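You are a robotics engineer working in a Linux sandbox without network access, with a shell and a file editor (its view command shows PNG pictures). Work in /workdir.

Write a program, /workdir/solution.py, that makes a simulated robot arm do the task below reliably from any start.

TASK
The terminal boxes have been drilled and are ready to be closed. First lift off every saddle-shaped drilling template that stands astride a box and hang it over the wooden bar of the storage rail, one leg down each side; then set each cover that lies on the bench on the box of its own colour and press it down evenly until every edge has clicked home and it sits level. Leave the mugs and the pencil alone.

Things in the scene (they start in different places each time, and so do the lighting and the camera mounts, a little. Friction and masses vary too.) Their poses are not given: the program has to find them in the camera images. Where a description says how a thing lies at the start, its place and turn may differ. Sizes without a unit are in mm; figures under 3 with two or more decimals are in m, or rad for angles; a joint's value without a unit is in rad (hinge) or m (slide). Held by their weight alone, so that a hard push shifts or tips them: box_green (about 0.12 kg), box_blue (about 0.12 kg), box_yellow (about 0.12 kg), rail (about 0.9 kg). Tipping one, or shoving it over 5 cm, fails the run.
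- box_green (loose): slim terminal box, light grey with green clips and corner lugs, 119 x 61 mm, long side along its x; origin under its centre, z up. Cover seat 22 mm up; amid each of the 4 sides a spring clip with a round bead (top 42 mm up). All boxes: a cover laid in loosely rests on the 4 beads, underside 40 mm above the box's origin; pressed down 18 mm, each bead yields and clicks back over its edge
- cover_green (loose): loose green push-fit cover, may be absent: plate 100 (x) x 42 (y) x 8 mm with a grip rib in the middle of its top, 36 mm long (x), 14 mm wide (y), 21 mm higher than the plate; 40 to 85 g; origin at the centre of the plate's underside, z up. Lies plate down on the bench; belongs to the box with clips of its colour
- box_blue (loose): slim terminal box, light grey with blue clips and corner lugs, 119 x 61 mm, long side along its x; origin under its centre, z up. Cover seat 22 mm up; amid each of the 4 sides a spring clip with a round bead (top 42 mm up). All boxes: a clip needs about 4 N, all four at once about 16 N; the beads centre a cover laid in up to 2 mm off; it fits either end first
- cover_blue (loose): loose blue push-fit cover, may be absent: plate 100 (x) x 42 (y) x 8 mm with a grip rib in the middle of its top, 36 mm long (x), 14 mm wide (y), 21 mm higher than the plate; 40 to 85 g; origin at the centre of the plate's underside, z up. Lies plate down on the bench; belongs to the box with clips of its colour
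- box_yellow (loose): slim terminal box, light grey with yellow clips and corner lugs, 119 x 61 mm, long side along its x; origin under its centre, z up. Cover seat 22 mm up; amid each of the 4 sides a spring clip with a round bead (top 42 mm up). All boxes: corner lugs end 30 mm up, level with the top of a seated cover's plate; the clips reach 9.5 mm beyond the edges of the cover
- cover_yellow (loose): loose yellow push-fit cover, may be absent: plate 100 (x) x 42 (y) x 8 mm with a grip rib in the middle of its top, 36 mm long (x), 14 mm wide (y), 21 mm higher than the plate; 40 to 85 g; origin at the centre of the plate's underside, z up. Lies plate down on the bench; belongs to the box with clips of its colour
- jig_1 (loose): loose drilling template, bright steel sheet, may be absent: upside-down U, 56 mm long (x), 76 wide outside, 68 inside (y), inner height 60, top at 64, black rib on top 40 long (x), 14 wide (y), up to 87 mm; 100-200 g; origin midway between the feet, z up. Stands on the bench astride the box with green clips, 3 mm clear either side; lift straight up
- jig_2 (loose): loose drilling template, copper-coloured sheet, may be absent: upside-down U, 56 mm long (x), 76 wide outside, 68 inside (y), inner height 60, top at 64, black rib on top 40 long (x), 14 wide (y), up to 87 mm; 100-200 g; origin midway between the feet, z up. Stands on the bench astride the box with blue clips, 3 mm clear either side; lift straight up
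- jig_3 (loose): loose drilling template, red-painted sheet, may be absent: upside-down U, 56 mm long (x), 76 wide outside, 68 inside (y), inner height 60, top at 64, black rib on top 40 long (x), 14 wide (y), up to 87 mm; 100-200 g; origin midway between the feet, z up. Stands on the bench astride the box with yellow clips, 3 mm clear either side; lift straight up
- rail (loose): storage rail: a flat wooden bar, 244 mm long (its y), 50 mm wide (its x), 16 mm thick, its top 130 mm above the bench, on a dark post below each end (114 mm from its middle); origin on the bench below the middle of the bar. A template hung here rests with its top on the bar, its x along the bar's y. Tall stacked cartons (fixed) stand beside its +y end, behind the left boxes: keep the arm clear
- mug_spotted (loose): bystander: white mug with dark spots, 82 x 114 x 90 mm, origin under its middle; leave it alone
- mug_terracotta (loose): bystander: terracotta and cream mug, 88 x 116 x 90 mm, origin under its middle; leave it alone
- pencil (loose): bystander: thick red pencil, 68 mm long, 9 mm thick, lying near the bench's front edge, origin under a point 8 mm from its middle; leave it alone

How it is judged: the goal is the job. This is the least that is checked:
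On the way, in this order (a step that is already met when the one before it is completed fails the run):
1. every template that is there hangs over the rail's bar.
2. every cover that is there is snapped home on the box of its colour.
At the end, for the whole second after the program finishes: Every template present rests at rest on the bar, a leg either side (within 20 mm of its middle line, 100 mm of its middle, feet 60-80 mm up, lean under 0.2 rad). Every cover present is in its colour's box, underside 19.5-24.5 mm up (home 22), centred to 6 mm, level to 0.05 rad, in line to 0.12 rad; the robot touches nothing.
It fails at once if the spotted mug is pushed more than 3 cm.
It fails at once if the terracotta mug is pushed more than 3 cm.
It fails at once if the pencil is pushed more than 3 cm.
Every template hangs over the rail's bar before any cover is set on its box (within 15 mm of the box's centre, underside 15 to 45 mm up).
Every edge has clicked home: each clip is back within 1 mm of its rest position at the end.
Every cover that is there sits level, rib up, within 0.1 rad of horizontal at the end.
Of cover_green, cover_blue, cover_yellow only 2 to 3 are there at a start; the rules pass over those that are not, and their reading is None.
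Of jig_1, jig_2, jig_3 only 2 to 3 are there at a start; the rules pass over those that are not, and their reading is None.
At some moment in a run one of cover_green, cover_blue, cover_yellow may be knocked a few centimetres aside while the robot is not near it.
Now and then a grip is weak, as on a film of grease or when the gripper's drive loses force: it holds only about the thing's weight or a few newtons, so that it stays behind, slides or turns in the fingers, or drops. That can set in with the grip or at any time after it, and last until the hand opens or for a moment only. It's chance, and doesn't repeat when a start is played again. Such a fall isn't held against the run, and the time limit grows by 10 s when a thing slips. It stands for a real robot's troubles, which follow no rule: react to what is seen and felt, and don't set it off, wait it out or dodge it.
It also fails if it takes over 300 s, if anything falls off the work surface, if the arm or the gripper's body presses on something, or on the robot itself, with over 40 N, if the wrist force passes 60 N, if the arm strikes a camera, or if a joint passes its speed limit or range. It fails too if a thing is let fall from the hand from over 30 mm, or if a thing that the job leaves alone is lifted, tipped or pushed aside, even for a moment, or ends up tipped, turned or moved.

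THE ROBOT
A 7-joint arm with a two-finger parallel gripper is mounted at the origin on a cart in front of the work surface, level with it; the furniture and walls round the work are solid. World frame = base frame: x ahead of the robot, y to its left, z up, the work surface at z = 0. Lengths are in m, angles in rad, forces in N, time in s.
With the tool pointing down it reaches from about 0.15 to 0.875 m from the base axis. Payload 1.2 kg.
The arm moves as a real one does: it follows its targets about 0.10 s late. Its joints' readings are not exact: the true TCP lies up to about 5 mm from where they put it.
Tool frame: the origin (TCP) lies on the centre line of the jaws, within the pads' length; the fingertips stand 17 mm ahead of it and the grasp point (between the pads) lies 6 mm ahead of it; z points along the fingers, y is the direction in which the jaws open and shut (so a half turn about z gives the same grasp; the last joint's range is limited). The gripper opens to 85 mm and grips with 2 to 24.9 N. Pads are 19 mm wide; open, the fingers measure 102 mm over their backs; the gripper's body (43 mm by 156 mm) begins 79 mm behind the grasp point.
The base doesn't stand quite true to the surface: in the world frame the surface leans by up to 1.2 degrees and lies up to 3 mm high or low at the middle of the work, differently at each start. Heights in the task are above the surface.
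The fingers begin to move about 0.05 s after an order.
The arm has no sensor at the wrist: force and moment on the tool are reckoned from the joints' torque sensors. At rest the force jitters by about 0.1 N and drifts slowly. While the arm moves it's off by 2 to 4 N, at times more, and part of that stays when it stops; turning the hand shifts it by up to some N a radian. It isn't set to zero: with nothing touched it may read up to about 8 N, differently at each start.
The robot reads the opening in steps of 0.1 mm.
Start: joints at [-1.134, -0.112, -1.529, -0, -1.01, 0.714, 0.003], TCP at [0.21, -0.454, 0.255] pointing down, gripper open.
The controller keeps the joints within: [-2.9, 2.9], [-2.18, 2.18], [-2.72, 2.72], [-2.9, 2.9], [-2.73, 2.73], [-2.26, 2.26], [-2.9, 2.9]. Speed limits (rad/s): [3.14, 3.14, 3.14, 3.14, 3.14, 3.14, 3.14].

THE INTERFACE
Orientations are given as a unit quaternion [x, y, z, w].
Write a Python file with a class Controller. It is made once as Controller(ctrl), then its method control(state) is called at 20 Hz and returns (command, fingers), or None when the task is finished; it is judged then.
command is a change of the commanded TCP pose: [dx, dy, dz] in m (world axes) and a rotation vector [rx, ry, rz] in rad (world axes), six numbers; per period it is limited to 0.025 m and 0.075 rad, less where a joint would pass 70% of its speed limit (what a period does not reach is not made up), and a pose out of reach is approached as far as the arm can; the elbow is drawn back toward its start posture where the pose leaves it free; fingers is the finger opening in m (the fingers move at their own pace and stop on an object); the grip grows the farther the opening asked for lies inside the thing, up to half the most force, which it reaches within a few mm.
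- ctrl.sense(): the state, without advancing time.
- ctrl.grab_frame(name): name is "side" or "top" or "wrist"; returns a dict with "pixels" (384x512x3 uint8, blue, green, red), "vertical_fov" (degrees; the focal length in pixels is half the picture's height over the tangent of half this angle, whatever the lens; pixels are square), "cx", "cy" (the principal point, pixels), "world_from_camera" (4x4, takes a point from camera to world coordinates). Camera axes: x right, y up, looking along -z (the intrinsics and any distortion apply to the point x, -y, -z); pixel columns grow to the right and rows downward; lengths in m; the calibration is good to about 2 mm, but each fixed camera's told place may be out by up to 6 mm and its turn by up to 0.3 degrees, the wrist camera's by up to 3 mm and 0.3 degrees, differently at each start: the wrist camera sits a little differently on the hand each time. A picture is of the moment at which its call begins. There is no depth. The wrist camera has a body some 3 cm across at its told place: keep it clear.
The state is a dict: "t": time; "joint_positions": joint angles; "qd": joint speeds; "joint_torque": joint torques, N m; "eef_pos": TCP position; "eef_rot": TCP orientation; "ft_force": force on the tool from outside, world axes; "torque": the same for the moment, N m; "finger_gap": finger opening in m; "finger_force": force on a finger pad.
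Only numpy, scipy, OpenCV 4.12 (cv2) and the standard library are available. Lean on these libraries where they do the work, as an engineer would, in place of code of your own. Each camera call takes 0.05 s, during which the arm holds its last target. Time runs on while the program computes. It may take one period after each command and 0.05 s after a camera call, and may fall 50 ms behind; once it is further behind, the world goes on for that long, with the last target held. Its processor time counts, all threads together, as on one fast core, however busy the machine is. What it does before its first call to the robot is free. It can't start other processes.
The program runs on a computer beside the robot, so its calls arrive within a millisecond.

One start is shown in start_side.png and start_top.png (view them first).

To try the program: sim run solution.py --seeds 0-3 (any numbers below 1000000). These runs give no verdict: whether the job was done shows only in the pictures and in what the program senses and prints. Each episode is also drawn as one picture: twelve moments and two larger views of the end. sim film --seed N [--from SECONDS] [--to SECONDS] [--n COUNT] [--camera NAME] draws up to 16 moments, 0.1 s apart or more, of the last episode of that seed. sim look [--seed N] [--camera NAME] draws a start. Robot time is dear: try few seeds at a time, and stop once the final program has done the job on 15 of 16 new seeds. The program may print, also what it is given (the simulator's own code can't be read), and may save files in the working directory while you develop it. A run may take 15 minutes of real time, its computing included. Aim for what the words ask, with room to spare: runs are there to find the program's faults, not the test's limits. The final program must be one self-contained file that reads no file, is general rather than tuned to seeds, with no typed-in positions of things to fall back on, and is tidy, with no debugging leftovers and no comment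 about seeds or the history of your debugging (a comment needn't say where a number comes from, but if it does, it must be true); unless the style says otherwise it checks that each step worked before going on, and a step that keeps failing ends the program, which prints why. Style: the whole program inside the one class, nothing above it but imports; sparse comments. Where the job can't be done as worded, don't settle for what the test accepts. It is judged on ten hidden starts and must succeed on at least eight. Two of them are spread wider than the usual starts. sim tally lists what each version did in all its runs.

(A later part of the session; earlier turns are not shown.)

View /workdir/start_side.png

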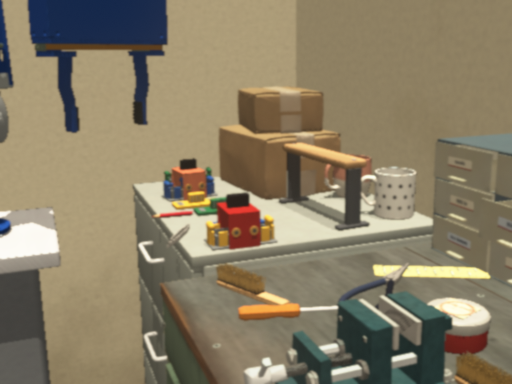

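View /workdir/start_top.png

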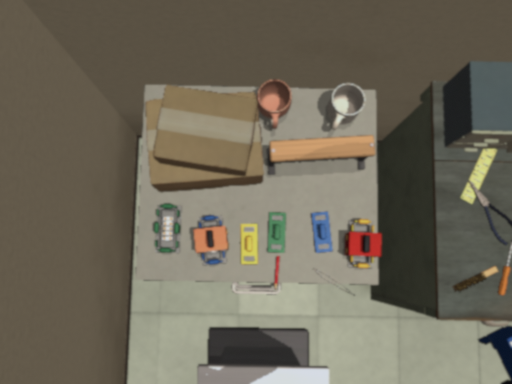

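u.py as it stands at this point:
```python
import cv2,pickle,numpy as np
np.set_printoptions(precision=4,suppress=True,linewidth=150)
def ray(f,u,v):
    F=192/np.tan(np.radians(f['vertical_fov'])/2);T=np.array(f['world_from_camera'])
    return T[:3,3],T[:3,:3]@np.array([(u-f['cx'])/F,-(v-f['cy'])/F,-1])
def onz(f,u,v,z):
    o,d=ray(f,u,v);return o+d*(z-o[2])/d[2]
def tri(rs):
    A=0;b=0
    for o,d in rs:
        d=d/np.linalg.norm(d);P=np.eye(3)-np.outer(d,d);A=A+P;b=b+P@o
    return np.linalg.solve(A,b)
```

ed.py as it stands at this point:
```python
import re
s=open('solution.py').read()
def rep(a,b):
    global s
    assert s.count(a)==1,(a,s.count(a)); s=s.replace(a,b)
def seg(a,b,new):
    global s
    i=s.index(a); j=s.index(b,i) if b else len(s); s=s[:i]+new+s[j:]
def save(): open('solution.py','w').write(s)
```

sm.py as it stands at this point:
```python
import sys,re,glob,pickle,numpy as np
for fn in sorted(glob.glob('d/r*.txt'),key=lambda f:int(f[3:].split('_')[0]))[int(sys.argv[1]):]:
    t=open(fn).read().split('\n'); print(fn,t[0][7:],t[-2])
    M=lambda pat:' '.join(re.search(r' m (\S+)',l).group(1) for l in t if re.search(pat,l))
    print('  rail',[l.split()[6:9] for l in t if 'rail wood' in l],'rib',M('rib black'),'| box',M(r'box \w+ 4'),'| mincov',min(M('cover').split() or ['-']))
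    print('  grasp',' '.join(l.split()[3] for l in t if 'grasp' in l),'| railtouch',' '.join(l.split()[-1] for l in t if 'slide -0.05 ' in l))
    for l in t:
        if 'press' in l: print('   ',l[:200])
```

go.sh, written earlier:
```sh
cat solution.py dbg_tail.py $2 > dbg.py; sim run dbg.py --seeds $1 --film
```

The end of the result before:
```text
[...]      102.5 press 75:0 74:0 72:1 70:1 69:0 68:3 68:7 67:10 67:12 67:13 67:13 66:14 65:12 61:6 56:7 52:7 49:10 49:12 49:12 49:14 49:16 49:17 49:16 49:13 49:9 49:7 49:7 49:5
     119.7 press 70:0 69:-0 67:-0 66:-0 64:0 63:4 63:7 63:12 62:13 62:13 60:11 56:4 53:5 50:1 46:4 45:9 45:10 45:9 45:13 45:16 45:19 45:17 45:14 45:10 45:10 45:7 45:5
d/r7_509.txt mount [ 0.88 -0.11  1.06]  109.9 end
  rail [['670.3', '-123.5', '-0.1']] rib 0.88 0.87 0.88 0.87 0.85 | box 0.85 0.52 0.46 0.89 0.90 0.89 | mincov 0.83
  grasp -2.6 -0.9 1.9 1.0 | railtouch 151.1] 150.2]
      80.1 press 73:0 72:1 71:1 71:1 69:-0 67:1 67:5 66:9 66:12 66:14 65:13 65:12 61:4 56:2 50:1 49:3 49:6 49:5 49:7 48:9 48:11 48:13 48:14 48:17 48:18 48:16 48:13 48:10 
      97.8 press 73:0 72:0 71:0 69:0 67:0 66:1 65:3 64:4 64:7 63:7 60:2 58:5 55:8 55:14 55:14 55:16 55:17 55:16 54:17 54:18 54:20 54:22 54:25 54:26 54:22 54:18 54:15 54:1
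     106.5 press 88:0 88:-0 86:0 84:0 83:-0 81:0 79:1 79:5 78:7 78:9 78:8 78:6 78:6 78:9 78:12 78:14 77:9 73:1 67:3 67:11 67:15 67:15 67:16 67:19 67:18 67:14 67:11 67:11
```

```bash
cd /workdir; grep -H "slide -0.06 True" d/r*.txt old/r*.txt; python3 - <<'E'
import pickle,numpy as np,re
for n in ('3_1067','6_586'):
    L,fr,F=pickle.load(open(f'd/r{n}.pkl','rb'))
    for i,l in enumerate(L):
        if l['hold'] and l['finger_gap']<.012:
            j=i
            while L[j]['hold']: j-=1
            print(n,'grip',L[j]['t'],'lost',l['t'])
            for q in L[j:i+1][::max(1,(i-j)//25)]: print('  %.2f'%q['t'],(q['eef_pos']*1e3).round(1),q['ft_force'].round(1),round(q['finger_gap']*1e3,1),round(q['finger_force'],1))
            break
E
```

```text
3_1067 grip 12.55 lost 13.55
  12.55 [ 498.6 -215.2   79.5] [ 0.7 -6.   1.7] 14.0 3.7
  12.60 [ 498.6 -215.2   79.6] [ 0.9 -6.   1.5] 14.1 3.2
  12.65 [ 498.2 -215.2   79.5] [ 0.8 -6.3  1.4] 14.0 3.1
  12.70 [ 497.4 -215.1   79.5] [ 0.7 -5.8  1.6] 14.0 3.1
  12.75 [ 496.  -215.1   79.5] [ 1.2 -5.7  0.9] 14.1 3.0
  12.80 [ 495.3 -214.7   79.6] [ 1.3 -5.5  0.1] 14.1 2.9
  12.85 [ 495.1 -214.3   79.8] [ 1.  -5.2 -0.5] 14.1 3.0
  12.90 [ 495.3 -214.3   80.4] [ 0.2 -4.8 -0.9] 14.1 3.2
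  12.95 [ 496.2 -214.4   81.5] [-0.5 -4.9 -2.1] 14.0 3.2
  13.00 [ 497.1 -214.6   82.7] [-0.9 -5.1 -2.5] 14.0 3.2
  13.05 [ 497.8 -214.5   83.6] [-0.7 -4.1 -2.7] 14.0 3.2
  13.10 [ 498.2 -214.4   84.6] [-0.8 -4.9 -2.7] 14.0 3.2
  13.15 [ 498.5 -214.3   85.9] [ 0.4 -4.8 -3.1] 14.0 3.2
  13.20 [ 498.6 -214.3   87.5] [ 0.7 -4.8 -3.7] 14.0 3.2
  13.25 [ 498.7 -214.3   89.3] [ 0.5 -5.2 -3. ] 14.0 3.2
  13.30 [ 498.8 -214.3   91.4] [ 0.5 -4.4 -3.2] 14.0 3.2
  13.35 [ 499.  -214.3   93.6] [ 1.  -4.5 -3.8] 14.0 3.2
  13.40 [ 499.1 -214.3   95.8] [ 1.2 -5.3 -3.5] 14.0 3.2
  13.45 [ 499.  -214.3   98. ] [ 1.  -5.3 -3.4] 13.9 3.2
  13.50 [ 498.9 -214.3  100.1] [ 1.3 -5.8 -2.7] 13.2 3.2
  13.55 [ 499.3 -214.5  102.5] [ 1.2 -6.1 -1.7] 7.0 0.0
6_586 grip 36.4333 lost 37.4333
  36.43 [448.1 264.3  84.1] [0.9 0.9 4.6] 14.1 7.7
  36.48 [448.1 264.3  84.1] [0.5 1.4 5.1] 14.1 7.6
  36.53 [447.9 264.4  84.1] [1.1 0.8 4.5] 14.1 7.4
  36.58 [447.4 264.4  84.2] [1.  0.9 4. ] 14.1 7.3
  36.63 [446.8 264.7  84.4] [1.2 1.4 2.8] 14.1 7.2
  36.68 [446.3 265.1  84.6] [1.1 1.9 2. ] 14.0 7.2
  36.73 [445.2 265.1  84.8] [1.6 1.9 1.3] 14.0 7.4
  36.78 [443.9 265.1  85.1] [1.4 0.  0.6] 14.0 7.5
  36.83 [443.7 266.1  85.6] [ 1.1 -0.4  0.3] 14.0 7.5
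  36.88 [443.9 267.5  86.7] [ 0.8 -0.9  0.6] 14.0 7.5
  36.93 [444.5 268.5  87.9] [ 0.7 -0.7 -0.5] 14.0 7.5
  36.98 [445.1 268.4  89.2] [ 0.1 -0.5  0.4] 14.0 7.5
  37.03 [445.7 268.2  90.8] [0.7 0.3 0.4] 14.0 7.5
  37.08 [446.2 267.9  92.5] [0.2 0.9 0.2] 14.0 7.5
  37.13 [446.6 267.4  94.5] [ 0.4  0.9 -0.3] 14.0 7.5
  37.18 [447.  266.9  96.6] [ 0.9  1.1 -1.1] 13.9 7.5
  37.23 [447.2 266.4  98.8] [ 0.8  0.6 -0.8] 13.9 7.5
  37.28 [447.4 265.8 100.9] [ 1.2  0.8 -1.1] 13.8 7.5
  37.33 [447.5 265.4 103. ] [ 0.6  0.9 -0.7] 13.5 7.5
  37.38 [447.6 265.  105. ] [ 0.7  0.6 -0.9] 12.4 7.5
  37.43 [448.5 265.1 107.9] [1.1 1.2 0.4] 5.0 0.0
```

```bash
cd /workdir; grep -h "slide -0.05 " d/r*.txt | awk '{print $4}' | sort | uniq -c; cat > ends.py <<'E'
from u import *
import glob,sys
ims=[]
for fn in sorted(glob.glob('d/r*.pkl'),key=lambda f:int(f[3:].split('_')[0]))[int(sys.argv[1]):]:
    L,fr,F=pickle.load(open(fn,'rb'))
    ims.append(np.hstack([fr[1]['pixels'][60:320,110:410],fr[-2]['pixels'][60:320,110:410],fr[-1]['pixels'][50:310,120:440]]))
ims+=[ims[0]*0]*(len(ims)%2)
cv2.imwrite('m.png',np.vstack([np.hstack(ims[i:i+2]) for i in range(0,len(ims),2)]))
E
python3 ends.py 0; cat solution.py; awk 'length>120' solution.py
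```

View /workdir/m.png

```text
     17 True
import itertools

import cv2
import numpy as np
from scipy.optimize import approx_fprime, least_squares
from scipy.spatial.transform import Rotation


class Controller:
    """Hangs the templates on the rail, then snaps each cover onto its box.

    The top camera finds things roughly; their poses come from fitting rendered
    silhouettes to wrist pictures. Poses are 4x4 matrices in m, shapes are in mm.
    """

    class Failed(Exception):
        pass

    class Lost(Exception):
        pass

    DT = 0.05
    TRIES = 4
    COLOURS = ("green", "blue", "yellow")
    OPEN = 0.085
    LEAN, STEEP_LEAN = 0.26, 0.42  # leaning back keeps the wrist camera off the cartons and the rail
    SEARCH = (0.29, 0.82, -0.32, 0.36)  # x and y range searched in the top picture
    PARK = (0.23, -0.22, 0.25)  # out of the top camera's way
    PLANE = {"rib": 0.080, "rail": 0.125, "cover": 0.008, "box": 0.034}
    PITCH = 0.069  # spacing of the templates along the bar
    MAX_TILT = 0.45  # steepest that the hand follows a tilted cover
    HUNG = 0.070
    SEAT = 0.022

    def __init__(self, ctrl):
        cv2.setNumThreads(1)
        self.shapes = self.make_shapes()
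        self.ctrl = ctrl
        self.state = ctrl.sense()
        self.target = self.hand()
        self.fingers = self.OPEN
        self.holding = False
        self.mount_error = np.zeros(3)
        self.rail = None
        self.hung = []
        self.boxes = {}
        self.spots = {}
        self.overhang = []
        self.lean = self.LEAN
        self.heights = [self.target[2, 3]] * 3
        self.slack = self.yielded = 0.0
        self.plan = self.job()

    def control(self, state):
        self.state = state
        try:
            return next(self.plan), self.fingers
        except StopIteration:
            print(f"done after {state['t']:.0f} s")
        except self.Failed as why:
            print(f"stopped after {state['t']:.0f} s: {why}")
        return None

    # ---- geometry

    @staticmethod
    def pose(xyz=(0, 0, 0), rotvec=(0, 0, 0)):
        T = np.eye(4)
        T[:3, :3] = Rotation.from_rotvec(rotvec).as_matrix()
        T[:3, 3] = xyz
        return T

    @staticmethod
    def between(A, B):
        """Shift and turn, in world axes, that take pose A to pose B."""
        turn = Rotation.from_matrix(B[:3, :3] @ A[:3, :3].T).as_rotvec()
        return np.r_[B[:3, 3] - A[:3, 3], turn]

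    def moved(self, T, change):
        out = self.pose(rotvec=change[3:]) @ T
        out[:3, 3] = T[:3, 3] + change[:3]
        return out

    def raised(self, T, dz):
        return self.pose((0, 0, dz)) @ T

    def at_height(self, T, z):
        return self.raised(T, z - T[2, 3])

    @staticmethod
    def yaw(T):
        return np.arctan2(T[1, 0], T[0, 0])

    @staticmethod
    def tilt(T):
        return np.arccos(min(T[2, 2], 1.0))

    def levelled(self, T):
        return self.pose(T[:3, 3], (0, 0, self.yaw(T)))

    def hand(self):
        return self.pose(self.state["eef_pos"], Rotation.from_quat(self.state["eef_rot"]).as_rotvec())

    def hand_over(self, T, out, up):
        """Hand pose with the lowest fingertip edge at (out, 0, up) in the frame T."""
        return T @ self.pose((out, 0, up), (0, np.pi - self.lean, 0)) @ self.pose((-0.0095, 0, -0.017))

    # ---- shapes: lists of (convex point set, shade), painted in order

    @staticmethod
    def block(x, y, z):
        return np.array(list(itertools.product(x, y, z)), float)

    def make_shapes(self):
        block = self.block
        ball = Rotation.create_group("I").apply([0.2, 0.1, 0.975])
        ball = np.vstack([ball, Rotation.from_rotvec([0.3, 0.2, 0.1]).apply(ball)])
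        posts, beads = [], []
        for s in (1, -1):
            beads.append(np.vstack([5.6 * ball + (s * 53.5, t * 7.9, 36.4) for t in (1, -1)]))
            beads.append(np.vstack([5.6 * ball + (t * 7.9, s * 24.5, 36.4) for t in (1, -1)]))
            posts += [((s * 55.1, s * 57.5), (-9, 9), 36), ((-9, 9), (s * 26.5, s * 28.9), 36)]
            for t in (1, -1):
                posts += [((t * 31.3, t * 44.7), (s * 23.7, s * 26.4), 30.5),
                          ((s * 52.3, s * 55.0), (t * 12.9, t * 19.7), 30.5)]
        box = [(block(x, y, (3, 22)), 1) for x, y, _ in posts]
        box.append((block((-50.7, 50.7), (-22.1, 22.1), (22,)), 0))
        box += [(block(x, y, (22, top)), 1) for x, y, top in posts] + [(bead, 1) for bead in beads]
        cover = [(block((-50, 50), (-21, 21), (1.2, 6.8)), 1)]
        cover += [(block((s * 30.4, s * 42.0), (-12.9, 12.9), (8,)), 0) for s in (1, -1)]
        cover.append((block((-17, 17), (-7, 7), (8, 28)), 1))
        corners = block((-17, 17), (-4, 4), (65, 84))
        rib = [((corners[:, None] + 3.1 * ball).reshape(-1, 3), 1)]
        rail = [(block((-122, 122), (-24.6, 24.6), (116, 128)), 1)]
        return {"box": box, "cover": cover, "rib": rib, "rail": rail}

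    @staticmethod
    def paint(layers, size):
        """Anti-aliased silhouette of [(shape, 3x4 projection)] in a picture of size (w, h)."""
        fine = 4
        canvas = np.zeros((size[1] * fine, size[0] * fine), np.uint8)
        for shape, P in layers:
            for points, shade in shape:
                q = points @ (P[:, :3].T / 1000) + P[:, 3]
                uv = (q[:, :2] / np.maximum(q[:, 2:], 0.01) + 0.5) * fine - 0.5
                hull = cv2.convexHull(np.rint(uv * 16).astype(np.int32))
                cv2.fillConvexPoly(canvas, hull, 255 * shade, cv2.LINE_8, 4)
        return cv2.resize(canvas, size, interpolation=cv2.INTER_AREA).astype(np.float32) / 255

    @staticmethod
    def project(P, xyz):
        q = np.asarray(xyz) @ P[:, :3].T + P[:, 3]
        return q[..., :2] / q[..., 2:]

    # ---- vision

    def picture(self, camera):
        frame = self.ctrl.grab_frame(camera)
        image = frame["pixels"].astype(np.float32) + 1
        size = image.shape[1::-1]
        f = size[1] / 2 / np.tan(np.radians(frame["vertical_fov"]) / 2)
        K = np.array([[f, 0, -frame["cx"]], [0, -f, -frame["cy"]], [0, 0, -1]])
        place, hand = np.array(frame["world_from_camera"], float), self.hand()
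        wrist = camera == "wrist"
        if wrist:
            place[:3, 3] += hand[:3, :3] @ self.mount_error
        P = K @ np.linalg.inv(place)[:3]
        hiding = [(self.finger_shape(), P @ hand)] if wrist else []
        if self.overhang:
            hiding.append((self.overhang, P @ self.rail))
        free = self.paint(hiding, size) == 0
        bench = self.block(np.multiply(self.SEARCH[:2], 1000), np.multiply(self.SEARCH[2:], 1000), (0,))
        sample = image[free & (self.paint([([(bench, 1)], P)], size) > 0)][::13]
        grey = sample[(np.ptp(sample, axis=1) < 0.2 * sample.max(1)) & (sample.max(1) > 50)]
        if len(grey) > 50:
            image /= np.median(grey / grey.mean(1, keepdims=True), axis=0)
        return {"image": image, "P": P, "free": np.float32(free), "hand": hand}

    def finger_shape(self):
        inner = self.state["finger_gap"] * 500 - 0.7
        sections = [(12, 9.5, 18), (12, 10, -6), (12.5, 14, -27), (13, 14, -70)]
        shape = [(self.block((-20, 20), (-90, 90), (-66, -80)), 1)]
        for s in (1, -1):
            rings = [self.block((-w, w), (s * inner, s * (inner + t)), (z,)) for w, t, z in sections]
            shape += [(np.vstack(pair), 1) for pair in zip(rings, rings[1:])]
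        return shape

    @staticmethod
    def likeness(view, colour):
        """How much each pixel has the colour, from 0 to 1, judged against its surroundings."""
        if colour not in view:
            b, g, r = cv2.split(view["image"])
            value = np.maximum(np.maximum(b, g), r)
            if colour == "black":
                smooth = cv2.blur(value, (3, 3))
                around = cv2.morphologyEx(smooth, cv2.MORPH_CLOSE, np.ones((51, 51), np.uint8))
                level, faintest, low, high = 1 - value / around, 0.45, 0.55, 0.8
            else:
                excess, faintest = {"green": (g - r - 2 * np.maximum(b - g, 0), 0.25),
                                    "blue": (b - np.maximum(g, r), 0.22),
                                    "yellow": (np.minimum(g, r) - b - np.maximum(0.8 * r - g, 0), 0.42),
                                    "wood": (r - b, 0.28)}[colour]
                if colour == "wood":  # keeps the bar's glare off a dark background
                    value = cv2.dilate(value, np.ones((25, 25), np.uint8))
                level, low, high = excess / (value + 15), 0.2, 0.8
            peak = cv2.dilate(cv2.blur(level, (3, 3)), np.ones((15, 15), np.uint8))
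            view[colour] = np.clip((level / np.maximum(peak, faintest) - low) / (high - low), 0, 1)
        return view[colour]

    def detect(self, view, kind, colour, area=SEARCH, z=0.0, count=1):
        """Best template matches [(score, pose)] of a level thing standing at height z."""
        cell, margin = 0.002, {"rail": 70, "rib": 16}.get(kind, 38)
        x0, y0 = area[0] - margin * cell, area[2] - margin * cell
        size = tuple(int((area[i + 1] - area[i]) / cell) + 2 * margin + 1 for i in (0, 2))
        to_world = np.array([[cell, 0, x0], [0, cell, y0], [0, 0, z + self.PLANE[kind]], [0, 0, 1]])
        seen = cv2.warpPerspective(self.likeness(view, colour) * view["free"], view["P"] @ to_world, size,
                                   flags=cv2.INTER_LINEAR | cv2.WARP_INVERSE_MAP)
        from_above = np.array([[1 / cell, 0, 0, margin], [0, 1 / cell, 0, margin], [0, 0, 0, 1]])
        degrees = {"rail": range(-120, -59, 3), "rib": range(-120, 60, 5)}.get(kind, range(-90, 90, 5))
        yaws = np.radians(degrees)
        shape = self.shapes[kind]
        if kind == "box":  # only the ends, which a template leaves in view
            shape = [part for part in shape if abs(part[0][:, 0].mean()) > 25]
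        scores = []
        for yaw in yaws:
            P = from_above @ self.pose(rotvec=(0, 0, yaw))
            model = self.paint([(shape, P)], (2 * margin + 1,) * 2)
            ring = cv2.dilate(model, np.ones((9, 9), np.uint8)) - model
            if kind == "box":
                ring = np.maximum(ring, self.paint([([(self.block((-45, 45), (-15, 15), (0,)), 1)], P)], model.shape))
            scores.append(cv2.matchTemplate(seen, model / model.sum() - ring / ring.sum(), cv2.TM_CCORR))
        scores = np.array(scores)
        found = []
        for _ in range(count):
            k, j, i = np.unravel_index(scores.argmax(), scores.shape)
            T = self.pose((area[0] + i * cell, area[2] + j * cell, z), (0, 0, yaws[k]))
            found.append((scores[k, j, i], T))
            scores[:, max(j - 20, 0):j + 21, max(i - 20, 0):i + 21] = -1
        return found

    def fit(self, view, kind, colour, T, axes=(0, 1, 2, 5), **others):
        """Refine pose T along its given axes, with others held still; returns (pose, match up to 1)."""
        axes, shape = list(axes), self.shapes[kind]
        unit = np.array([0.001] * 3 + [0.005 if kind == "rail" else 0.02] * 3)
        pivot = self.pose((0, 0, self.PLANE[kind]))
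        points = np.vstack([p for p, _ in shape]) / 1000

        def shifted(x):
            change = np.zeros(6)
            change[axes] = x * unit[axes]
            return T @ pivot @ self.pose(change[:3], change[3:]) @ np.linalg.inv(pivot)

        def window(x, reach):
            uv = self.project(view["P"] @ shifted(x), points)
            limit = np.array(view["free"].shape[::-1])
            low = np.clip(uv.min(0) - reach - 2, 0, limit - 8).astype(int)
            high = np.clip(uv.max(0) + reach + 2, low + 8, limit).astype(int)
            crop, size = np.s_[low[1]:high[1], low[0]:high[0]], tuple(int(n) for n in high - low)
            P = np.array([[1, 0, -low[0]], [0, 1, -low[1]], [0, 0, 1]]) @ view["P"]
            body = self.paint([(shape, P @ shifted(x))], size)
            weight = np.ceil(cv2.dilate(body, np.ones((2 * reach + 1,) * 2, np.uint8))) * view["free"][crop]
            seen = self.likeness(view, colour)[crop]

            def difference(x):
                scene = {**others, kind: shifted(x)}
                layers = [(self.shapes[k], P @ scene[k]) for k in self.shapes if k in scene]
                return (self.paint(layers, size) - seen) * weight

            return difference, (body * weight).sum()

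        def residual(x, difference, blur):
            step = int(blur + 1)
            return np.r_[cv2.GaussianBlur(difference(x), (0, 0), blur)[::step, ::step].ravel(), 0.02 * x]

        x = np.zeros(len(axes))
        for blur, reach, probe in ((3.5, 12, 0.8), (1.2, 5, 0.25)):
            x = least_squares(residual, x, lambda x, *args: approx_fprime(x, residual, probe, *args),
                              args=(window(x, reach)[0], blur), x_scale=5.0, ftol=3e-3, max_nfev=8).x
        difference, area = window(x, 3)
        return shifted(x), 1 - (abs(difference(x)).sum() + 20) / (area + 20)

    def calibrate_wrist(self):
        """Correct the wrist camera's told place from where it sees the open fingertips."""
        view = self.picture("wrist")
        blue, P = self.likeness(view, "blue"), view["P"] @ view["hand"]
        blue = blue * cv2.dilate(np.float32(cv2.blur(blue, (3, 3)) > 0.9), np.ones((7, 7), np.uint8))
        half = self.state["finger_gap"] / 2 + 0.0052
        tips = np.array([[-0.0100, s * half, 0.0143] for s in (1, -1)])
        seen = []
        for u, v in np.rint(self.project(P, tips)).astype(int):
            widths = blue[v - 16:v + 20, u - 26:u + 27].sum(1)
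            row = len(widths) - np.argmax(widths[::-1] < 2)
            if not 1 < row < len(widths) - 4:
                raise self.Failed("the wrist camera does not see the fingertips")
            top = v - 16 + row + 1.5 - widths[row - 1:row + 2].sum() / widths[row + 2]
            strip = cv2.getRectSubPix(blue, (53, 3), (float(u), float(top + 2))).sum(0)
            seen.append((u + np.average(np.arange(-26, 27), weights=strip), top))
        self.mount_error = least_squares(lambda d: (self.project(P, tips - d) - seen).ravel(), np.zeros(3)).x

    # ---- motion

    def command(self, T):
        change = self.between(self.target, T)
        self.target = T
        self.heights = self.heights[1:] + [T[2, 3]]
        yield change
        slack = self.state["eef_pos"][2] - self.heights[0]
        self.slack, self.yielded = slack, slack - self.slack
        if self.holding and self.state["finger_gap"] < 0.009:
            self.holding = False
            raise self.Lost

    def wait(self, ticks):
        for _ in range(ticks):
            yield from self.command(self.target)

    def move(self, T, speed=0.3):
        start = self.target
        change = self.between(start, T)
        length, angle = np.linalg.norm(change[:3]), np.linalg.norm(change[3:])
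        time = max(1.57 * length / speed, 1.57 * angle / 1.1, np.sqrt(length / 0.16), 0.2)
        for u in np.linspace(0, 1, int(time / self.DT) + 2)[1:]:
            yield from self.command(self.moved(start, change * (1 - np.cos(np.pi * u)) / 2))
< truncated lines 325-432 >
            raise self.Failed("the rail could not be measured")
        self.rail = self.at_height(rail, np.clip(rail[2, 3], -0.01, 0.01))
        yield from self.leave_rail()

    def across_rail(self, T):
        return (np.linalg.inv(self.rail) @ T)[1, 3]

    def leave_rail(self):
        if self.across_rail(self.target) > -0.13:
            yield from self.move(self.at_height(self.target, max(self.target[2, 3], 0.21)))
            yield from self.move(self.pose(-(0.15 + self.across_rail(self.target)) * self.rail[:3, 1]) @ self.target)

    def slot(self, along):
        return self.rail @ self.pose((along, 0, self.HUNG))

    def check_rail(self, along):
        """Look at the bar: the earlier templates must still hang; tells whether one hangs at along too."""
        self.fingers = self.OPEN
        view = yield from self.look(self.rail, 0.25, 0.21)
        places = []
        for expected in self.hung + [along]:
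            slot = self.slot(expected)
            T = self.detect(view, "rib", "black", self.near(slot, 0.025), slot[2, 3])[0][1]
            T, match = self.fit(view, "rib", "black", T, (0, 1, 5))
            x, y = (np.linalg.inv(self.rail) @ T)[:2, 3]
            if match < 0.45 or abs(x) > 0.097 or abs(y) > 0.014 or abs(T[:3, 0] @ self.rail[:3, 1]) > 0.4:
                break
            places.append(x)
        if len(places) < len(self.hung):
            raise self.Failed("a template has left its place on the rail")
        added, self.hung = len(places) > len(self.hung), places
        yield from self.leave_rail()
        return added

    def locate_template(self, guess, radius):
        """Pose of the upright template near guess and in front of the rail, or None."""
        self.fingers = self.OPEN
        for _ in range(3):
            view = yield from self.look(guess, 0.145 if self.across_rail(guess) < -0.11 else 0.19, 0.16)
            found = self.detect(view, "rib", "black", self.near(guess, radius), count=4 if radius > 0.04 else 1)
            fits = [self.fit(view, "rib", "black", T, (0, 1, 5)) for _, T in found if self.across_rail(T) < -0.06]
            T, match = max(fits, key=lambda fit: fit[1], default=(None, 0))
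            if match < 0.5 or np.linalg.norm(self.between(guess, T)[:2]) < 0.012:
                break
            guess, radius = T, 0.02
        return T if match > 0.65 else None

    def hang(self, T, slot):
        """Carry the gripped template from T to its slot on the bar and let go of it there."""
        grip = np.linalg.inv(T) @ self.hand()
        yield from self.slide(0.048, 0.04)
        yield from self.move(self.raised(self.target, 0.022))
        yield from self.move(self.at_height(slot, T[2, 3] + 0.07) @ self.pose((0, -0.15, 0)) @ grip)
        yield from self.move(slot @ self.pose((0, -0.095, 0.084)) @ grip)
        over = self.raised(slot, 0.084) @ grip
        yield from self.move(over)
        yield from self.align(over, 0.002)
        if not (yield from self.slide(-0.06, 0.06, feel=True)):
            yield from self.slide(-0.05, 0.025, feel=True)
        yield from self.release(0.026)

    def clear_box(self, colour):
        """Take the template off this box, if one stands on it."""
        if (yield from self.measure_box(colour, 0.145)):
            return
        guess, radius = self.boxes[colour], 0.025
        along = min(self.hung[-1] + self.PITCH, 0.088) if self.hung else -self.PITCH
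        for _ in range(self.TRIES):
            T = yield from self.locate_template(guess, radius)
            if T is None:
                raise self.Failed(f"the template of the {colour} box is not to be found upright")
            guess, self.fingers = T, 0.034
            try:
                T = yield from self.grasp(T, -0.006, 0.064, 0.016)
                if T is None:
                    continue
                yield from self.hang(T, self.slot(along))
            except self.Lost:
                print("a template slipped from the fingers")
            guess, radius = self.pose((*self.state["eef_pos"][:2], 0), (0, 0, self.yaw(-self.target))), 0.1
            if self.across_rail(self.target) > -0.09 and (yield from self.check_rail(along)):
                return
        raise self.Failed(f"the template of the {colour} box could not be hung on the rail")

    # ---- covers

    def measure_box(self, colour, up):
        """Tells whether the box lies open, and if so updates its pose."""
        self.fingers = self.OPEN
        guess = self.boxes[colour]
        view = yield from self.look(guess, up, up + 0.015)
        box = self.detect(view, "box", colour, self.near(guess, 0.04), guess[2, 3])[0][1]
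        box, match = self.fit(view, "box", colour, box)
        if match > 0.72:
            self.boxes[colour] = box
        return match > 0.72

    def measure_cover(self, view, colour, guess, box):
        """Returns (cover pose, box pose, match); a cover on its box is fitted together with it."""
        on_box = np.linalg.norm(self.between(box, guess)[:2]) < 0.025
        T, match = self.fit(view, "cover", colour, guess, range(6), box=box)
        if match < 0.88:  # it may have fallen on something and lie higher, or aslant
            starts = [self.at_height(self.levelled(guess), box[2, 3] + 0.035)]
            if on_box:
                starts.append(self.pose(starts[0][:3, 3], (0, 0, self.yaw(box))))
            fits = [self.fit(view, "cover", colour, start @ self.pose(rotvec=(roll, 0, 0)), range(6), box=box)
                    for start in starts for roll in (-0.6, 0, 0.6)]
            T, match = max(fits + [(T, match)], key=lambda fit: fit[1])
        for _ in range(2 * int(on_box)):
            box = self.fit(view, "box", colour, box, (0, 1, 5), cover=T)[0]
            T, match = self.fit(view, "cover", colour, T, range(6), box=box)
        if self.tilt(T) < 0.1:
            T, match = self.fit(view, "cover", colour, self.levelled(T), box=box)
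        return T, box, match

    def locate_cover(self, colour, guess, box):
        self.fingers, self.lean = self.OPEN, self.LEAN
        for _ in range(3):
            view = yield from self.look(self.at_height(guess, box[2, 3]), 0.095, 0.11)
            score, T = self.detect(view, "cover", colour, self.near(guess, 0.09), guess[2, 3])[0]
            if score < 0.35:
                break
            if np.linalg.norm(self.between(guess, T)[:2]) < 0.025:
                T, box, match = self.measure_cover(view, colour, T, box)
                return (T if match > 0.75 else None), box
            guess = T
        return None, box

    def pick_cover(self, colour, T, box):
        beyond_boxes = T[0, 3] > max(other[0, 3] for other in self.boxes.values()) + 0.015
        if beyond_boxes or self.across_rail(T) > -0.105:
            self.lean = self.STEEP_LEAN
        self.fingers = 0.06
        yield from self.move(self.hand_over(self.levelled(T), -0.002, 0.052))
        yield from self.rest()
        T, _, match = self.measure_cover(self.picture("wrist"), colour, T, box)
        if match < 0.8:
            return None
        if self.tilt(T) > self.MAX_TILT:  # the hand cannot follow that far: let the jaws right the rib
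            rib = self.pose((0, 0, 0.02))
            righting = self.between(T, self.levelled(T))[3:] * (1 - self.MAX_TILT / self.tilt(T))
            T = self.moved(T @ rib, np.r_[0, 0, 0, righting]) @ np.linalg.inv(rib)
            self.fingers = 0.034
            return (yield from self.grasp(T, -0.002, 0.008, 0.01))
        self.fingers = 0.024
        return (yield from self.grasp(T, -0.002, 0.008, 0.004))

    def in_hand(self, colour, grip, box):
        """Returns (hand pose in the held cover's frame, box pose below); the first is None if it has slid."""
        view = self.picture("wrist")
        expected = view["hand"] @ np.linalg.inv(grip)
        seen, match = self.fit(view, "cover", colour, expected, (0, 1, 2, 4, 5), box=box)
        change = self.between(expected, seen)
        turn = np.linalg.norm(change[3:])
        if match < 0.8 or turn > 0.25 or abs(change[:3] @ expected[:3, 0]) > 0.008 or change[2] < -0.016:
            return None, box
        if turn < 0.05:
            seen, _ = self.fit(view, "cover", colour, expected, box=box)
        box, _ = self.fit(view, "box", colour, box, (0, 1, 5), cover=seen)
        return np.linalg.inv(seen) @ view["hand"], box

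    def put_back(self, T, grip):
        yield from self.move(self.at_height(T @ grip, self.target[2, 3]))
        yield from self.rest()
        yield from self.slide((T @ grip)[2, 3] - self.state["eef_pos"][2] - 0.004, 0.03, feel=True)
        yield from self.release(0.024)

    def press(self, depth, drag=np.zeros(3)):
        """Push down through the clips to a firm stop about depth below, then take the load off."""
        line, start = self.hand()[:3, 3], self.state["ft_force"][2]
        for _ in range(int((depth + 0.018) / 0.0008)):
            load = self.state["ft_force"][2] - start
            if load > (17 if line[2] - self.state["eef_pos"][2] > depth - 0.005 else 25):
                break
            if load > 5 and drag.any():
                yield from self.move(self.pose(2 * drag) @ self.target, 0.02)
                line, drag = line + drag, 0 * drag
            yield from self.step(line, -0.0008, loaded=True)
        for _ in range(3):
            yield from self.step(line, 0, loaded=True)
        for _ in range(25):
            if self.state["ft_force"][2] - start < 5:
                break
            yield from self.step(line, 0.0008, loaded=True)

    def lift_cover(self, T, grip, height):
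        """Lift the gripped cover clear of what is beside and above it; returns the free spot below it."""
        yield from self.slide(0.012, 0.04)
        spot = self.levelled(T)
        for other in self.boxes.values():
            x, y, z = (np.linalg.inv(other) @ T)[:3, 3]
            if abs(x) < 0.07 and 0.04 < abs(y) < 0.06 and z < 0.01:
                spot = self.pose(0.005 * np.sign(y) * other[:3, 1]) @ spot
                yield from self.move(self.raised(spot, 0.012) @ grip)
        under_rail = 0.105 + self.across_rail(spot)
        if under_rail > 0:
            yield from self.move(self.raised(spot, 0.038) @ grip)
            spot = self.pose(-under_rail * self.rail[:3, 1]) @ spot
            yield from self.move(self.raised(spot, 0.038) @ grip)
        yield from self.move(self.at_height(spot, height) @ grip)
        return spot

    def fit_cover(self, colour, T, box):
        """Carry the gripped cover from T to its box; returns (where it was left, whether it was pressed)."""
        grip = np.linalg.inv(T) @ self.hand()
        carry = max(T[2, 3], box[2, 3]) + 0.065
        spot = self.spots.setdefault(colour, (yield from self.lift_cover(T, grip, carry)))
        yield from self.move(self.at_height(box, carry) @ grip)
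        for height in (0.054, 0.047):
            yield from self.rest()
            seen, box = self.in_hand(colour, grip, box)
            if seen is None:
                print(f"the {colour} cover has slid in the fingers")
                yield from self.move(self.at_height(box, carry + 0.01) @ grip)
                yield from self.put_back(spot, grip)
                return spot, False
            grip = seen
            hover = self.raised(box, height) @ grip
            yield from self.move(self.moved(self.target, self.between(self.hand(), hover)), 0.05)
        yield from self.align(hover, 0.0006)
        yield from self.press(height - self.SEAT)
        yield from self.release(0.019)
        return self.raised(box, self.SEAT), True

    def press_rib(self, T, box):
        """Press a half-clicked cover on the higher end of its rib, drawing it to the middle of the box."""
        out = np.clip(0.1 * T[2, 0], -0.012, 0.012)
        above = self.hand_over(self.levelled(T @ self.pose((out, 0, 0.029))), 0, 0.01)
        off = (box[:3, 3] - T[:3, 3]) * (1, 1, 0)
        self.fingers = 0.0
        yield from self.move(self.raised(above, 0.01))
        yield from self.align(above, 0.001)
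        yield from self.press(T[2, 3] + 0.01 - box[2, 3] - self.SEAT, off * (np.linalg.norm(off) > 0.002))
        yield from self.slide(0.03, 0.06)

    def close_box(self, colour, guess):
        box, pressed = self.boxes[colour], False
        for _ in range(2 * self.TRIES):
            T, box = yield from self.locate_cover(colour, guess, box)
            if T is None:
                top = yield from self.overview()
                guess = self.detect(top, "cover", colour, z=box[2, 3])[0][1]
                continue
            guess = T
            x, y, z = (np.linalg.inv(box) @ T)[:3, 3]
            off, askew = np.hypot(x, y), abs(box[:3, 1] @ T[:3, 0])
            if off < 0.005 and askew < 0.1 and z < self.SEAT + 0.004 and self.tilt(T) < 0.1:
                return
            if pressed and off < 0.012 and z < 0.038:  # held by clips: lifting it would lift the box
                print(f"the {colour} cover is not home yet")
                yield from self.press_rib(T, box)
                continue
            try:
                T = yield from self.pick_cover(colour, T, box)
                if T is not None:
                    guess, pressed = yield from self.fit_cover(colour, T, box)
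            except self.Lost:
                print(f"the {colour} cover slipped from the fingers")
                guess = self.pose((*self.state["eef_pos"][:2], box[2, 3]))
        raise self.Failed(f"the {colour} cover could not be snapped home")

    def job(self):
        yield from self.wait(1)
        self.calibrate_wrist()
        top = self.picture("top")
        score, rail = self.detect(top, "rail", "wood")[0]
        if score < 0.4:
            raise self.Failed("the rail is not to be seen")
        covers = {}
        for colour in self.COLOURS:
            score, self.boxes[colour] = self.detect(top, "box", colour)[0]
            if score < 0.35:
                raise self.Failed(f"the {colour} box is not to be seen")
            score, T = self.detect(top, "cover", colour)[0]
            if score > 0.45:
                covers[colour] = T
        if len(covers) < 2:
            raise self.Failed("fewer than two covers are to be seen")
        yield from self.measure_rail(rail)
        right_to_left = sorted(self.COLOURS, key=lambda c: self.boxes[c][1, 3])
        for colour in right_to_left:
            yield from self.clear_box(colour)
        self.overhang = [(self.block((-125, 125), (-50, 50), (60, 140)), 1)]
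        for colour in right_to_left:
            if not (yield from self.measure_box(colour, 0.095)):
                raise self.Failed(f"the {colour} box does not lie open")
        for colour in reversed(right_to_left):
            if colour in covers:
                yield from self.close_box(colour, covers[colour])
        yield from self.move(self.raised(self.target, 0.03))
```

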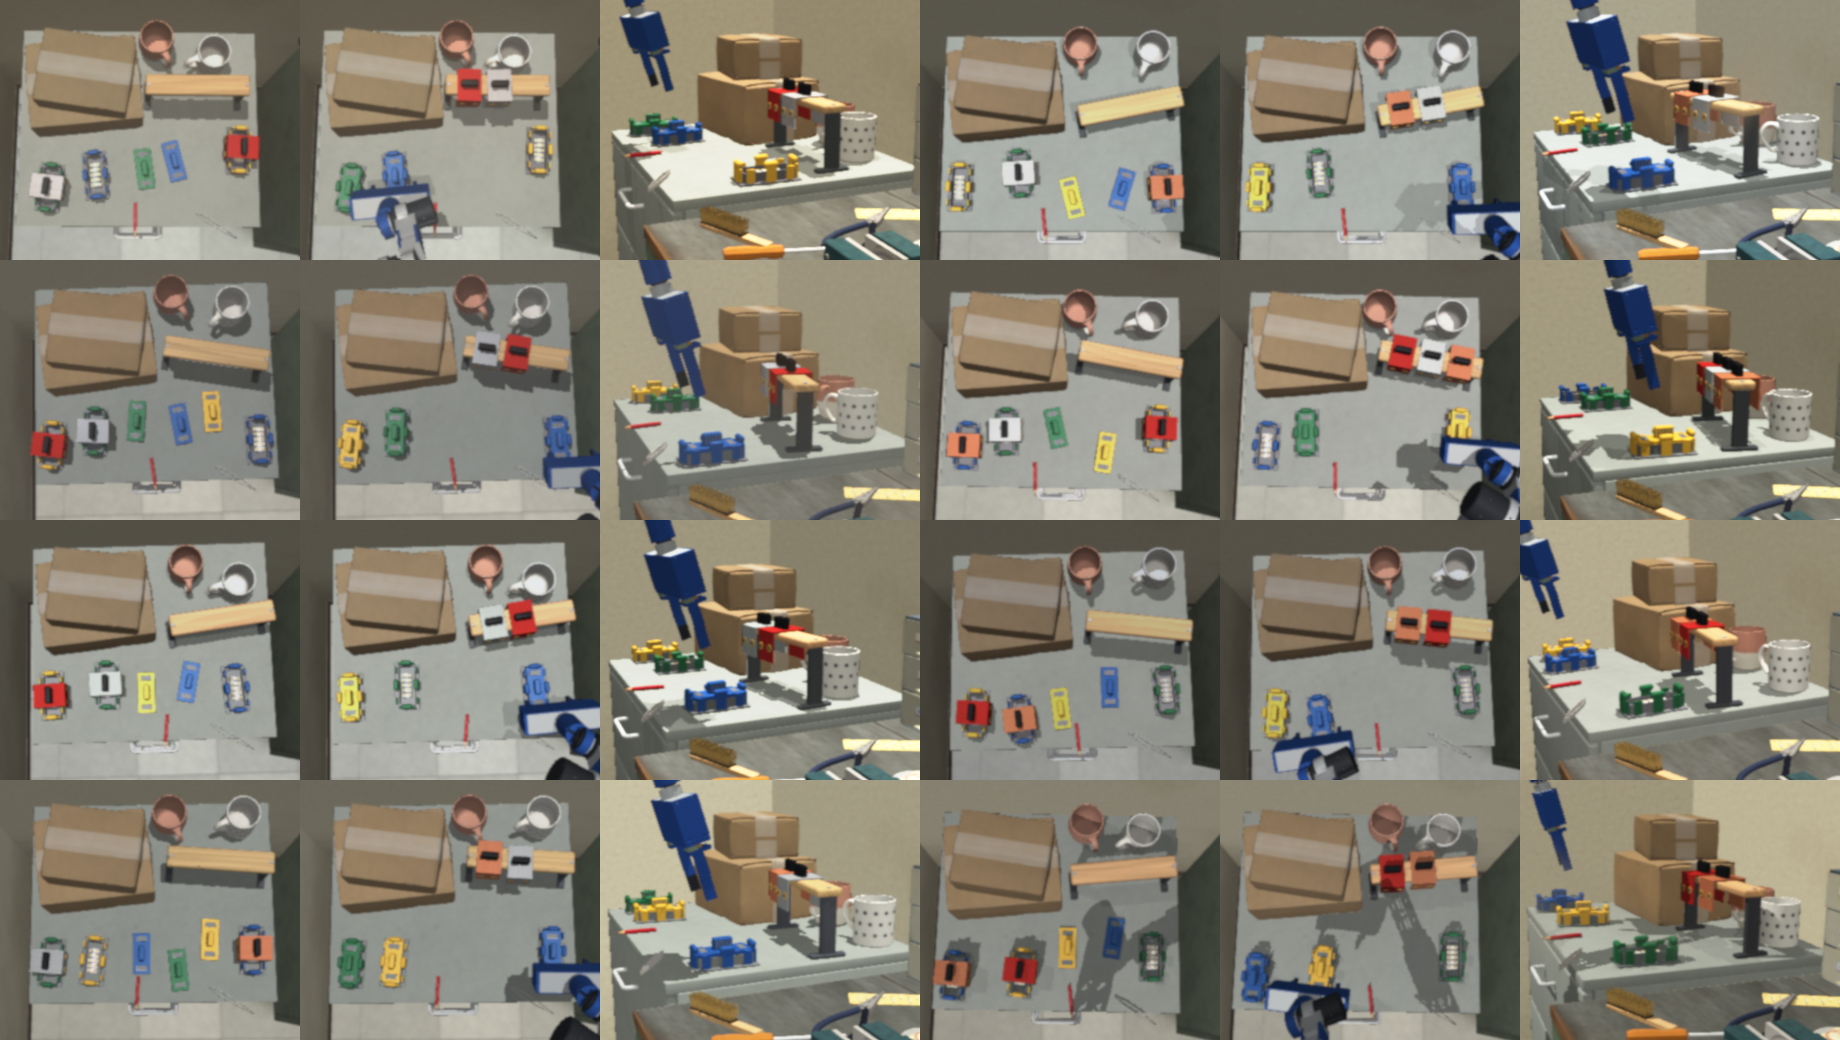

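```bash
cd /workdir; cat > e10.py <<'E'
from ed import *
rep("    class Failed(Exception):\n        pass\n",'    class Failed(Exception):\n        """A step cannot be done; ends the program."""\n')
rep("    class Lost(Exception):\n        pass\n",'    class Lost(Exception):\n        """The held thing has left the fingers."""\n')
rep('"""Best template matches [(score, pose)] of a level thing standing at height z."""','"""Best rough matches [(score, pose)] of a level thing standing at height z."""')
rep("""                ring = np.maximum(ring, self.paint([([(self.block((-45, 45), (-15, 15), (0,)), 1)], P)], model.shape))
""","""                hollow = [(self.block((-45, 45), (-15, 15), (0,)), 1)]
                ring = np.maximum(ring, self.paint([(hollow, P)], model.shape))
""")
rep("""    @staticmethod
    def near(""",'''    def set_down(self, goal, opening):
        """Lower the held thing until it rests with the hand near goal, and let go of it."""
        over = self.at_height(goal, self.state["eef_pos"][2])
        for _ in range(self.TRIES):
            yield from self.align(over, 0.002)
            if not (yield from self.slide(goal[2, 3] + 0.024 - over[2, 3], 0.06, feel=True)):
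                yield from self.slide(-0.05, 0.025, feel=True)
            if self.state["eef_pos"][2] < goal[2, 3] + 0.026:
                yield from self.release(opening)
                return
        raise self.Failed("something is in the way of setting the held thing down")

    @staticmethod
    def near(''')
seg("        over = self.raised(slot, 0.084)","    def clear_box","""        yield from self.move(self.raised(slot, 0.084) @ grip)
        yield from self.set_down(slot @ grip, 0.026)

""")
seg("    def put_back","    def press(","")
rep("""                yield from self.move(self.at_height(box, carry + 0.01) @ grip)
                yield from self.put_back(spot, grip)
""","""                for stop in (approach, spot):
                    yield from self.move(self.at_height(stop, carry + 0.01) @ grip)
                yield from self.set_down(spot @ grip, 0.024)
""")
rep("""            T, match = max(fits, key=lambda fit: fit[1], default=(None, 0))
""","""            T, match = max(fits, key=lambda fit: fit[1] - 2 * self.apart(guess, fit[0]), default=(None, 0))
""")
import ed,re
ed.s=re.sub(r"np\.linalg\.norm\(self\.between\((\w+), (\w+)\)\[:2\]\)",r"self.apart(\1, \2)",ed.s)
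rep("    def moved(",'''    @staticmethod
    def apart(A, B):
        return np.linalg.norm(B[:2, 3] - A[:2, 3])

    def moved(''')
seg("    def leave_rail","    def slot(",'''    def clear_of_rail(self, T, distance):
        """T drawn back, where need be, to that distance in front of the bar's middle line."""
        return self.pose(-max(distance + self.across_rail(T), 0) * self.rail[:3, 1]) @ T

    def leave_rail(self):
        if self.across_rail(self.target) > -0.13:
            yield from self.move(self.at_height(self.target, max(self.target[2, 3], 0.21)))
            yield from self.move(self.clear_of_rail(self.target, 0.15))

''')
rep("    HUNG = 0.070\n    SEAT = 0.022\n","    UNDER_RAIL = 0.105  # a cover nearer to the bar's middle line than this reaches under the templates\n    HUNG = 0.070\n    SEAT = 0.022\n")
rep("""        beyond_boxes = T[0, 3] > max(other[0, 3] for other in self.boxes.values()) + 0.015
        if beyond_boxes or self.across_rail(T) > -0.105:""","""        if self.beyond_boxes(T) > 0.015 or self.across_rail(T) > -self.UNDER_RAIL:""")
rep("    def pick_cover(","""    def beyond_boxes(self, T):
        return T[0, 3] - max(box[0, 3] for box in self.boxes.values())

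    def pick_cover(""")
seg("        under_rail = 0.105","    def fit_cover",'''        if self.across_rail(spot) > -self.UNDER_RAIL:
            yield from self.move(self.raised(spot, 0.038) @ grip)
            spot = self.clear_of_rail(spot, self.UNDER_RAIL)
            yield from self.move(self.raised(spot, 0.038) @ grip)
        yield from self.move(self.at_height(spot, height) @ grip)
        if self.beyond_boxes(spot) > 0.015:
            yield from self.move(self.pose((-self.beyond_boxes(spot), 0, 0)) @ self.target)
        return spot

''')
rep("""        yield from self.move(self.at_height(box, carry) @ grip)
""","""        approach = self.clear_of_rail(box, self.UNDER_RAIL)
        yield from self.move(self.at_height(approach, carry) @ grip)
        if self.apart(approach, box) > 0:
            for stop in (approach, box):
                yield from self.move(self.raised(stop, 0.054) @ grip)
""")
rep("""                for stop in (approach, spot):
""","""                yield from self.move(self.at_height(approach @ grip, self.target[2, 3]))
                for stop in (approach, spot):
""")
rep("right_to_left = sorted(self.COLOURS, key=lambda c: self.boxes[c][1, 3])","nearest_first = sorted(self.COLOURS, key=lambda c: abs(self.boxes[c][1, 3] - self.rail[1, 3]))")
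ed.s=ed.s.replace("right_to_left","nearest_first")
save()
E
python3 e10.py; awk 'length>120' solution.py; sed -n '/    def rest/,/def across_rail/p' solution.py
cat > inj3.py <<'E'
    UNDER_RAIL=0.16
    n_in=0
    def in_hand(s,colour,grip,box):
        s.n_in+=1
        r=Base.in_hand(s,colour,grip,box)
        return (None,box) if s.n_in==4 else r
E
mv d/r* old/; sh go.sh 4 inj3.py; python3 sm.py 0 | cut -c1-150; grep slide d/r0*.txt
```

```text
    def rest(self):
        yield from self.wait(3)
        for _ in range(12):
            before = self.state["eef_pos"]
            yield from self.wait(2)
            if np.linalg.norm(self.state["eef_pos"] - before) < 0.0003:
                return

    def align(self, T, tolerance=0.0004):
        """Bring the measured hand pose onto T."""
        for _ in range(5):
            yield from self.rest()
            error = self.between(self.hand(), T)
            if np.linalg.norm(error[:3]) < tolerance and np.linalg.norm(error[3:]) < 0.006:
                return
            yield from self.move(self.moved(self.target, error), 0.05)

    def step(self, line, dz, loaded=False):
        """One period of vertical motion, offsetting the sideways swing of joints that stick or yield."""
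        swing = 0.55 * line[:2] / np.linalg.norm(line[:2])
        if loaded:
            swing += 1.2 * self.target[:2, 2]
        drift = np.clip(0.06 * (line - self.state["eef_pos"])[:2], -0.0003, 0.0003)
        yield from self.command(self.pose((*(drift - self.yielded * swing), dz)) @ self.target)

    def slide(self, dz, speed, feel=False):
        """Move straight up or down; with feel, stop on touching something and return True."""
        line, forces = self.hand()[:3, 3], [self.state["ft_force"][2]] * 4
        sag, pace = self.target[2, 3] - line[2], 0.0
        for tick in range(int(abs(dz) / speed / self.DT) + 45):
            forces.append(self.state["ft_force"][2])
            if feel and (forces[-1] - forces[0] > 10 or (tick > 8 and forces[-1] - min(forces[-5:]) > 3.5)):
                yield from self.command(self.at_height(self.target, self.state["eef_pos"][2] + sag + 0.0015))
                return True
            done = np.sign(dz) * (self.state["eef_pos"][2] - line[2])
            left = abs(dz) - done - 0.1 * pace
            if left < 0.0005:
                break
            pace = min(speed, pace + 0.005, 0.008 + 4 * left, 0.012 if dz > 0 and done < 0.001 else speed)
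            yield from self.step(line, np.sign(dz) * pace * self.DT)
        return False

    def set_fingers(self, opening):
        self.holding = False
        self.fingers = opening
        yield from self.wait(3)
        for _ in range(20):
            before = self.state["finger_gap"]
            yield from self.wait(2)
            if abs(self.state["finger_gap"] - before) < 0.0003:
                return

    def travel(self, T, clearance):
        """Go to T, passing over the bench with the TCP no lower than clearance."""
        if self.target[2, 3] < clearance - 0.005:
            yield from self.move(self.at_height(self.target, clearance))
        yield from self.move(self.at_height(T, max(T[2, 3], clearance)))
        if T[2, 3] < clearance:
            yield from self.move(T)

    def look(self, T, up, clearance=0.0):
        """Wrist picture from straight above T, with the fingertips up above it."""
        ahead = 0.089 * np.cos(self.lean) - 0.151 * np.sin(self.lean)
        yield from self.travel(self.hand_over(self.levelled(T), -ahead, up), clearance)
        yield from self.rest()
        return self.picture("wrist")

    def overview(self):
        self.fingers = self.OPEN
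        yield from self.move(self.at_height(self.target, max(self.target[2, 3], 0.2)))
        yield from self.move(self.hand_over(self.pose(self.PARK), 0, 0))
        yield from self.wait(3)
        return self.picture("top")

    def grasp(self, T, out, plate, doubt):
        """Feel down to the plate beside a rib and close on the rib; returns the pose felt, or None."""
        grip = self.hand_over(T, out, plate)
        above = self.raised(grip, 0.026 + doubt)
        yield from self.move(self.moved(self.target, self.between(self.hand(), above)), 0.15)
        yield from self.align(above, 0.0006)
        touched = yield from self.slide(-0.029 - 2 * doubt, 0.03, feel=True)
        offset = self.state["eef_pos"][2] - grip[2, 3]
        opening = self.fingers
        if touched and offset < doubt + 0.004:
            yield from self.set_fingers(0.0)
            self.holding = 0.012 < self.state["finger_gap"] < 0.017
        if self.holding:
            return self.raised(T, offset)
        yield from self.release(opening)
        return None

    def release(self, opening):
        yield from self.set_fingers(opening)
        yield from self.slide(0.03, 0.06)

    def set_down(self, goal, opening):
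        """Lower the held thing until it rests with the hand near goal, and let go of it."""
        over = self.at_height(goal, self.state["eef_pos"][2])
        for _ in range(self.TRIES):
            yield from self.align(over, 0.002)
            if not (yield from self.slide(goal[2, 3] + 0.024 - over[2, 3], 0.06, feel=True)):
                yield from self.slide(-0.05, 0.025, feel=True)
            if self.state["eef_pos"][2] < goal[2, 3] + 0.026:
                yield from self.release(opening)
                return
        raise self.Failed("something is in the way of setting the held thing down")

    @staticmethod
    def near(T, radius):
        return T[0, 3] - radius, T[0, 3] + radius, T[1, 3] - radius, T[1, 3] + radius

    # ---- templates; the rail's frame has x along the bar, pointing away from the cartons

    def measure_rail(self, guess):
        view = yield from self.look(guess @ self.pose(rotvec=(0, 0, np.pi / 2)), 0.25)
        by_cartons = [(self.block((-170, -85), (-60, 60), (120,)), 1)]
        view["free"] *= self.paint([(by_cartons, view["P"] @ guess)], view["free"].shape[::-1]) == 0
        rail, match = self.fit(view, "rail", "wood", guess)
        if match < 0.6 or self.apart(guess, rail) > 0.03:
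            raise self.Failed("the rail could not be measured")
        self.rail = self.at_height(rail, np.clip(rail[2, 3], -0.01, 0.01))
        yield from self.leave_rail()

    def across_rail(self, T):
seed 4: ran (153.15 s, 2.1 s of it while the program computed)
  peaks (forces smoothed over 0.04 s; joint_speed as a share of its limit): {'wrist_N': 18.92, 'joint_speed': 0.5}
  printed:
    the blue cover has slid in the fingers
    done after 152 s
    log 0_639 minforce 4.5
seed 4 drawn, picture: /workdir/pics/film_27_4.png
1 run
d/r0_639.txt mount [ 0.96 -0.46 -2.27]  151.7 end
  rail [['652.9', '-133.0', '-0.6']] rib 0.90 0.87 0.90 0.85 0.86 0.90 0.87 0.88 0.88 | box 0.54 0.51 0.52 0.92 0.90 0.90 | mincov 0.91
  grasp 2.9 2.1 1.4 1.1 0.6 0.5 0.6 | railtouch ] 154.2] 154.1] 31.9]
      97.4 press 76:0 75:0 74:0 72:0 70:0 69:2 69:5 68:10 68:13 67:13 67:13 64:4 60:3 57:2 54:-2 50:3 50:9 50:12 50:10 50:16 50:18 50:16 50:13 50:9 50
     131.4 press 75:0 74:0 72:1 71:1 69:2 69:6 69:10 68:12 68:13 67:13 65:6 61:3 58:4 55:-0 51:2 51:11 51:13 51:13 51:17 51:17 51:15 51:11 51:9 51:7 5
     148.1 press 78:0 77:-0 75:0 73:-0 72:0 70:3 70:5 70:11 69:13 69:14 68:13 66:5 62:2 59:2 56:-2 52:2 52:11 52:12 52:11 52:15 52:17 52:16 52:12 52:9
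  11.8 slide -0.061 True [ 505.5 -200.5   85.8]
  20.8 slide -0.064 False [647.5 -64.7 177.8]
  21.9 slide -0.05 True [647.5 -64.8 154. ]
  32.6 slide -0.061 True [463.6 148.   85. ]
  42.0 slide -0.064 False [ 653.7 -133.4  177.7]
  43.1 slide -0.05 True [ 653.9 -133.5  154.2]
  56.7 slide -0.061 True [477.9 274.8  84.3]
  67.0 slide -0.063 False [ 659.9 -202.8  177.5]
  68.2 slide -0.05 True [ 660.5 -203.1  154.1]
  88.3 slide -0.037 True [ 484.7 -109.1   29.7]
 107.1 slide -0.037 True [453.7  36.2  29.6]
 115.4 slide -0.058 False [451.   36.4  57.4]
 116.7 slide -0.05 True [452.3  36.8  31.9]
 123.5 slide -0.037 True [453.5  37.2  29.5]
 139.9 slide -0.037 True [453.2 -27.2  29.8]
```

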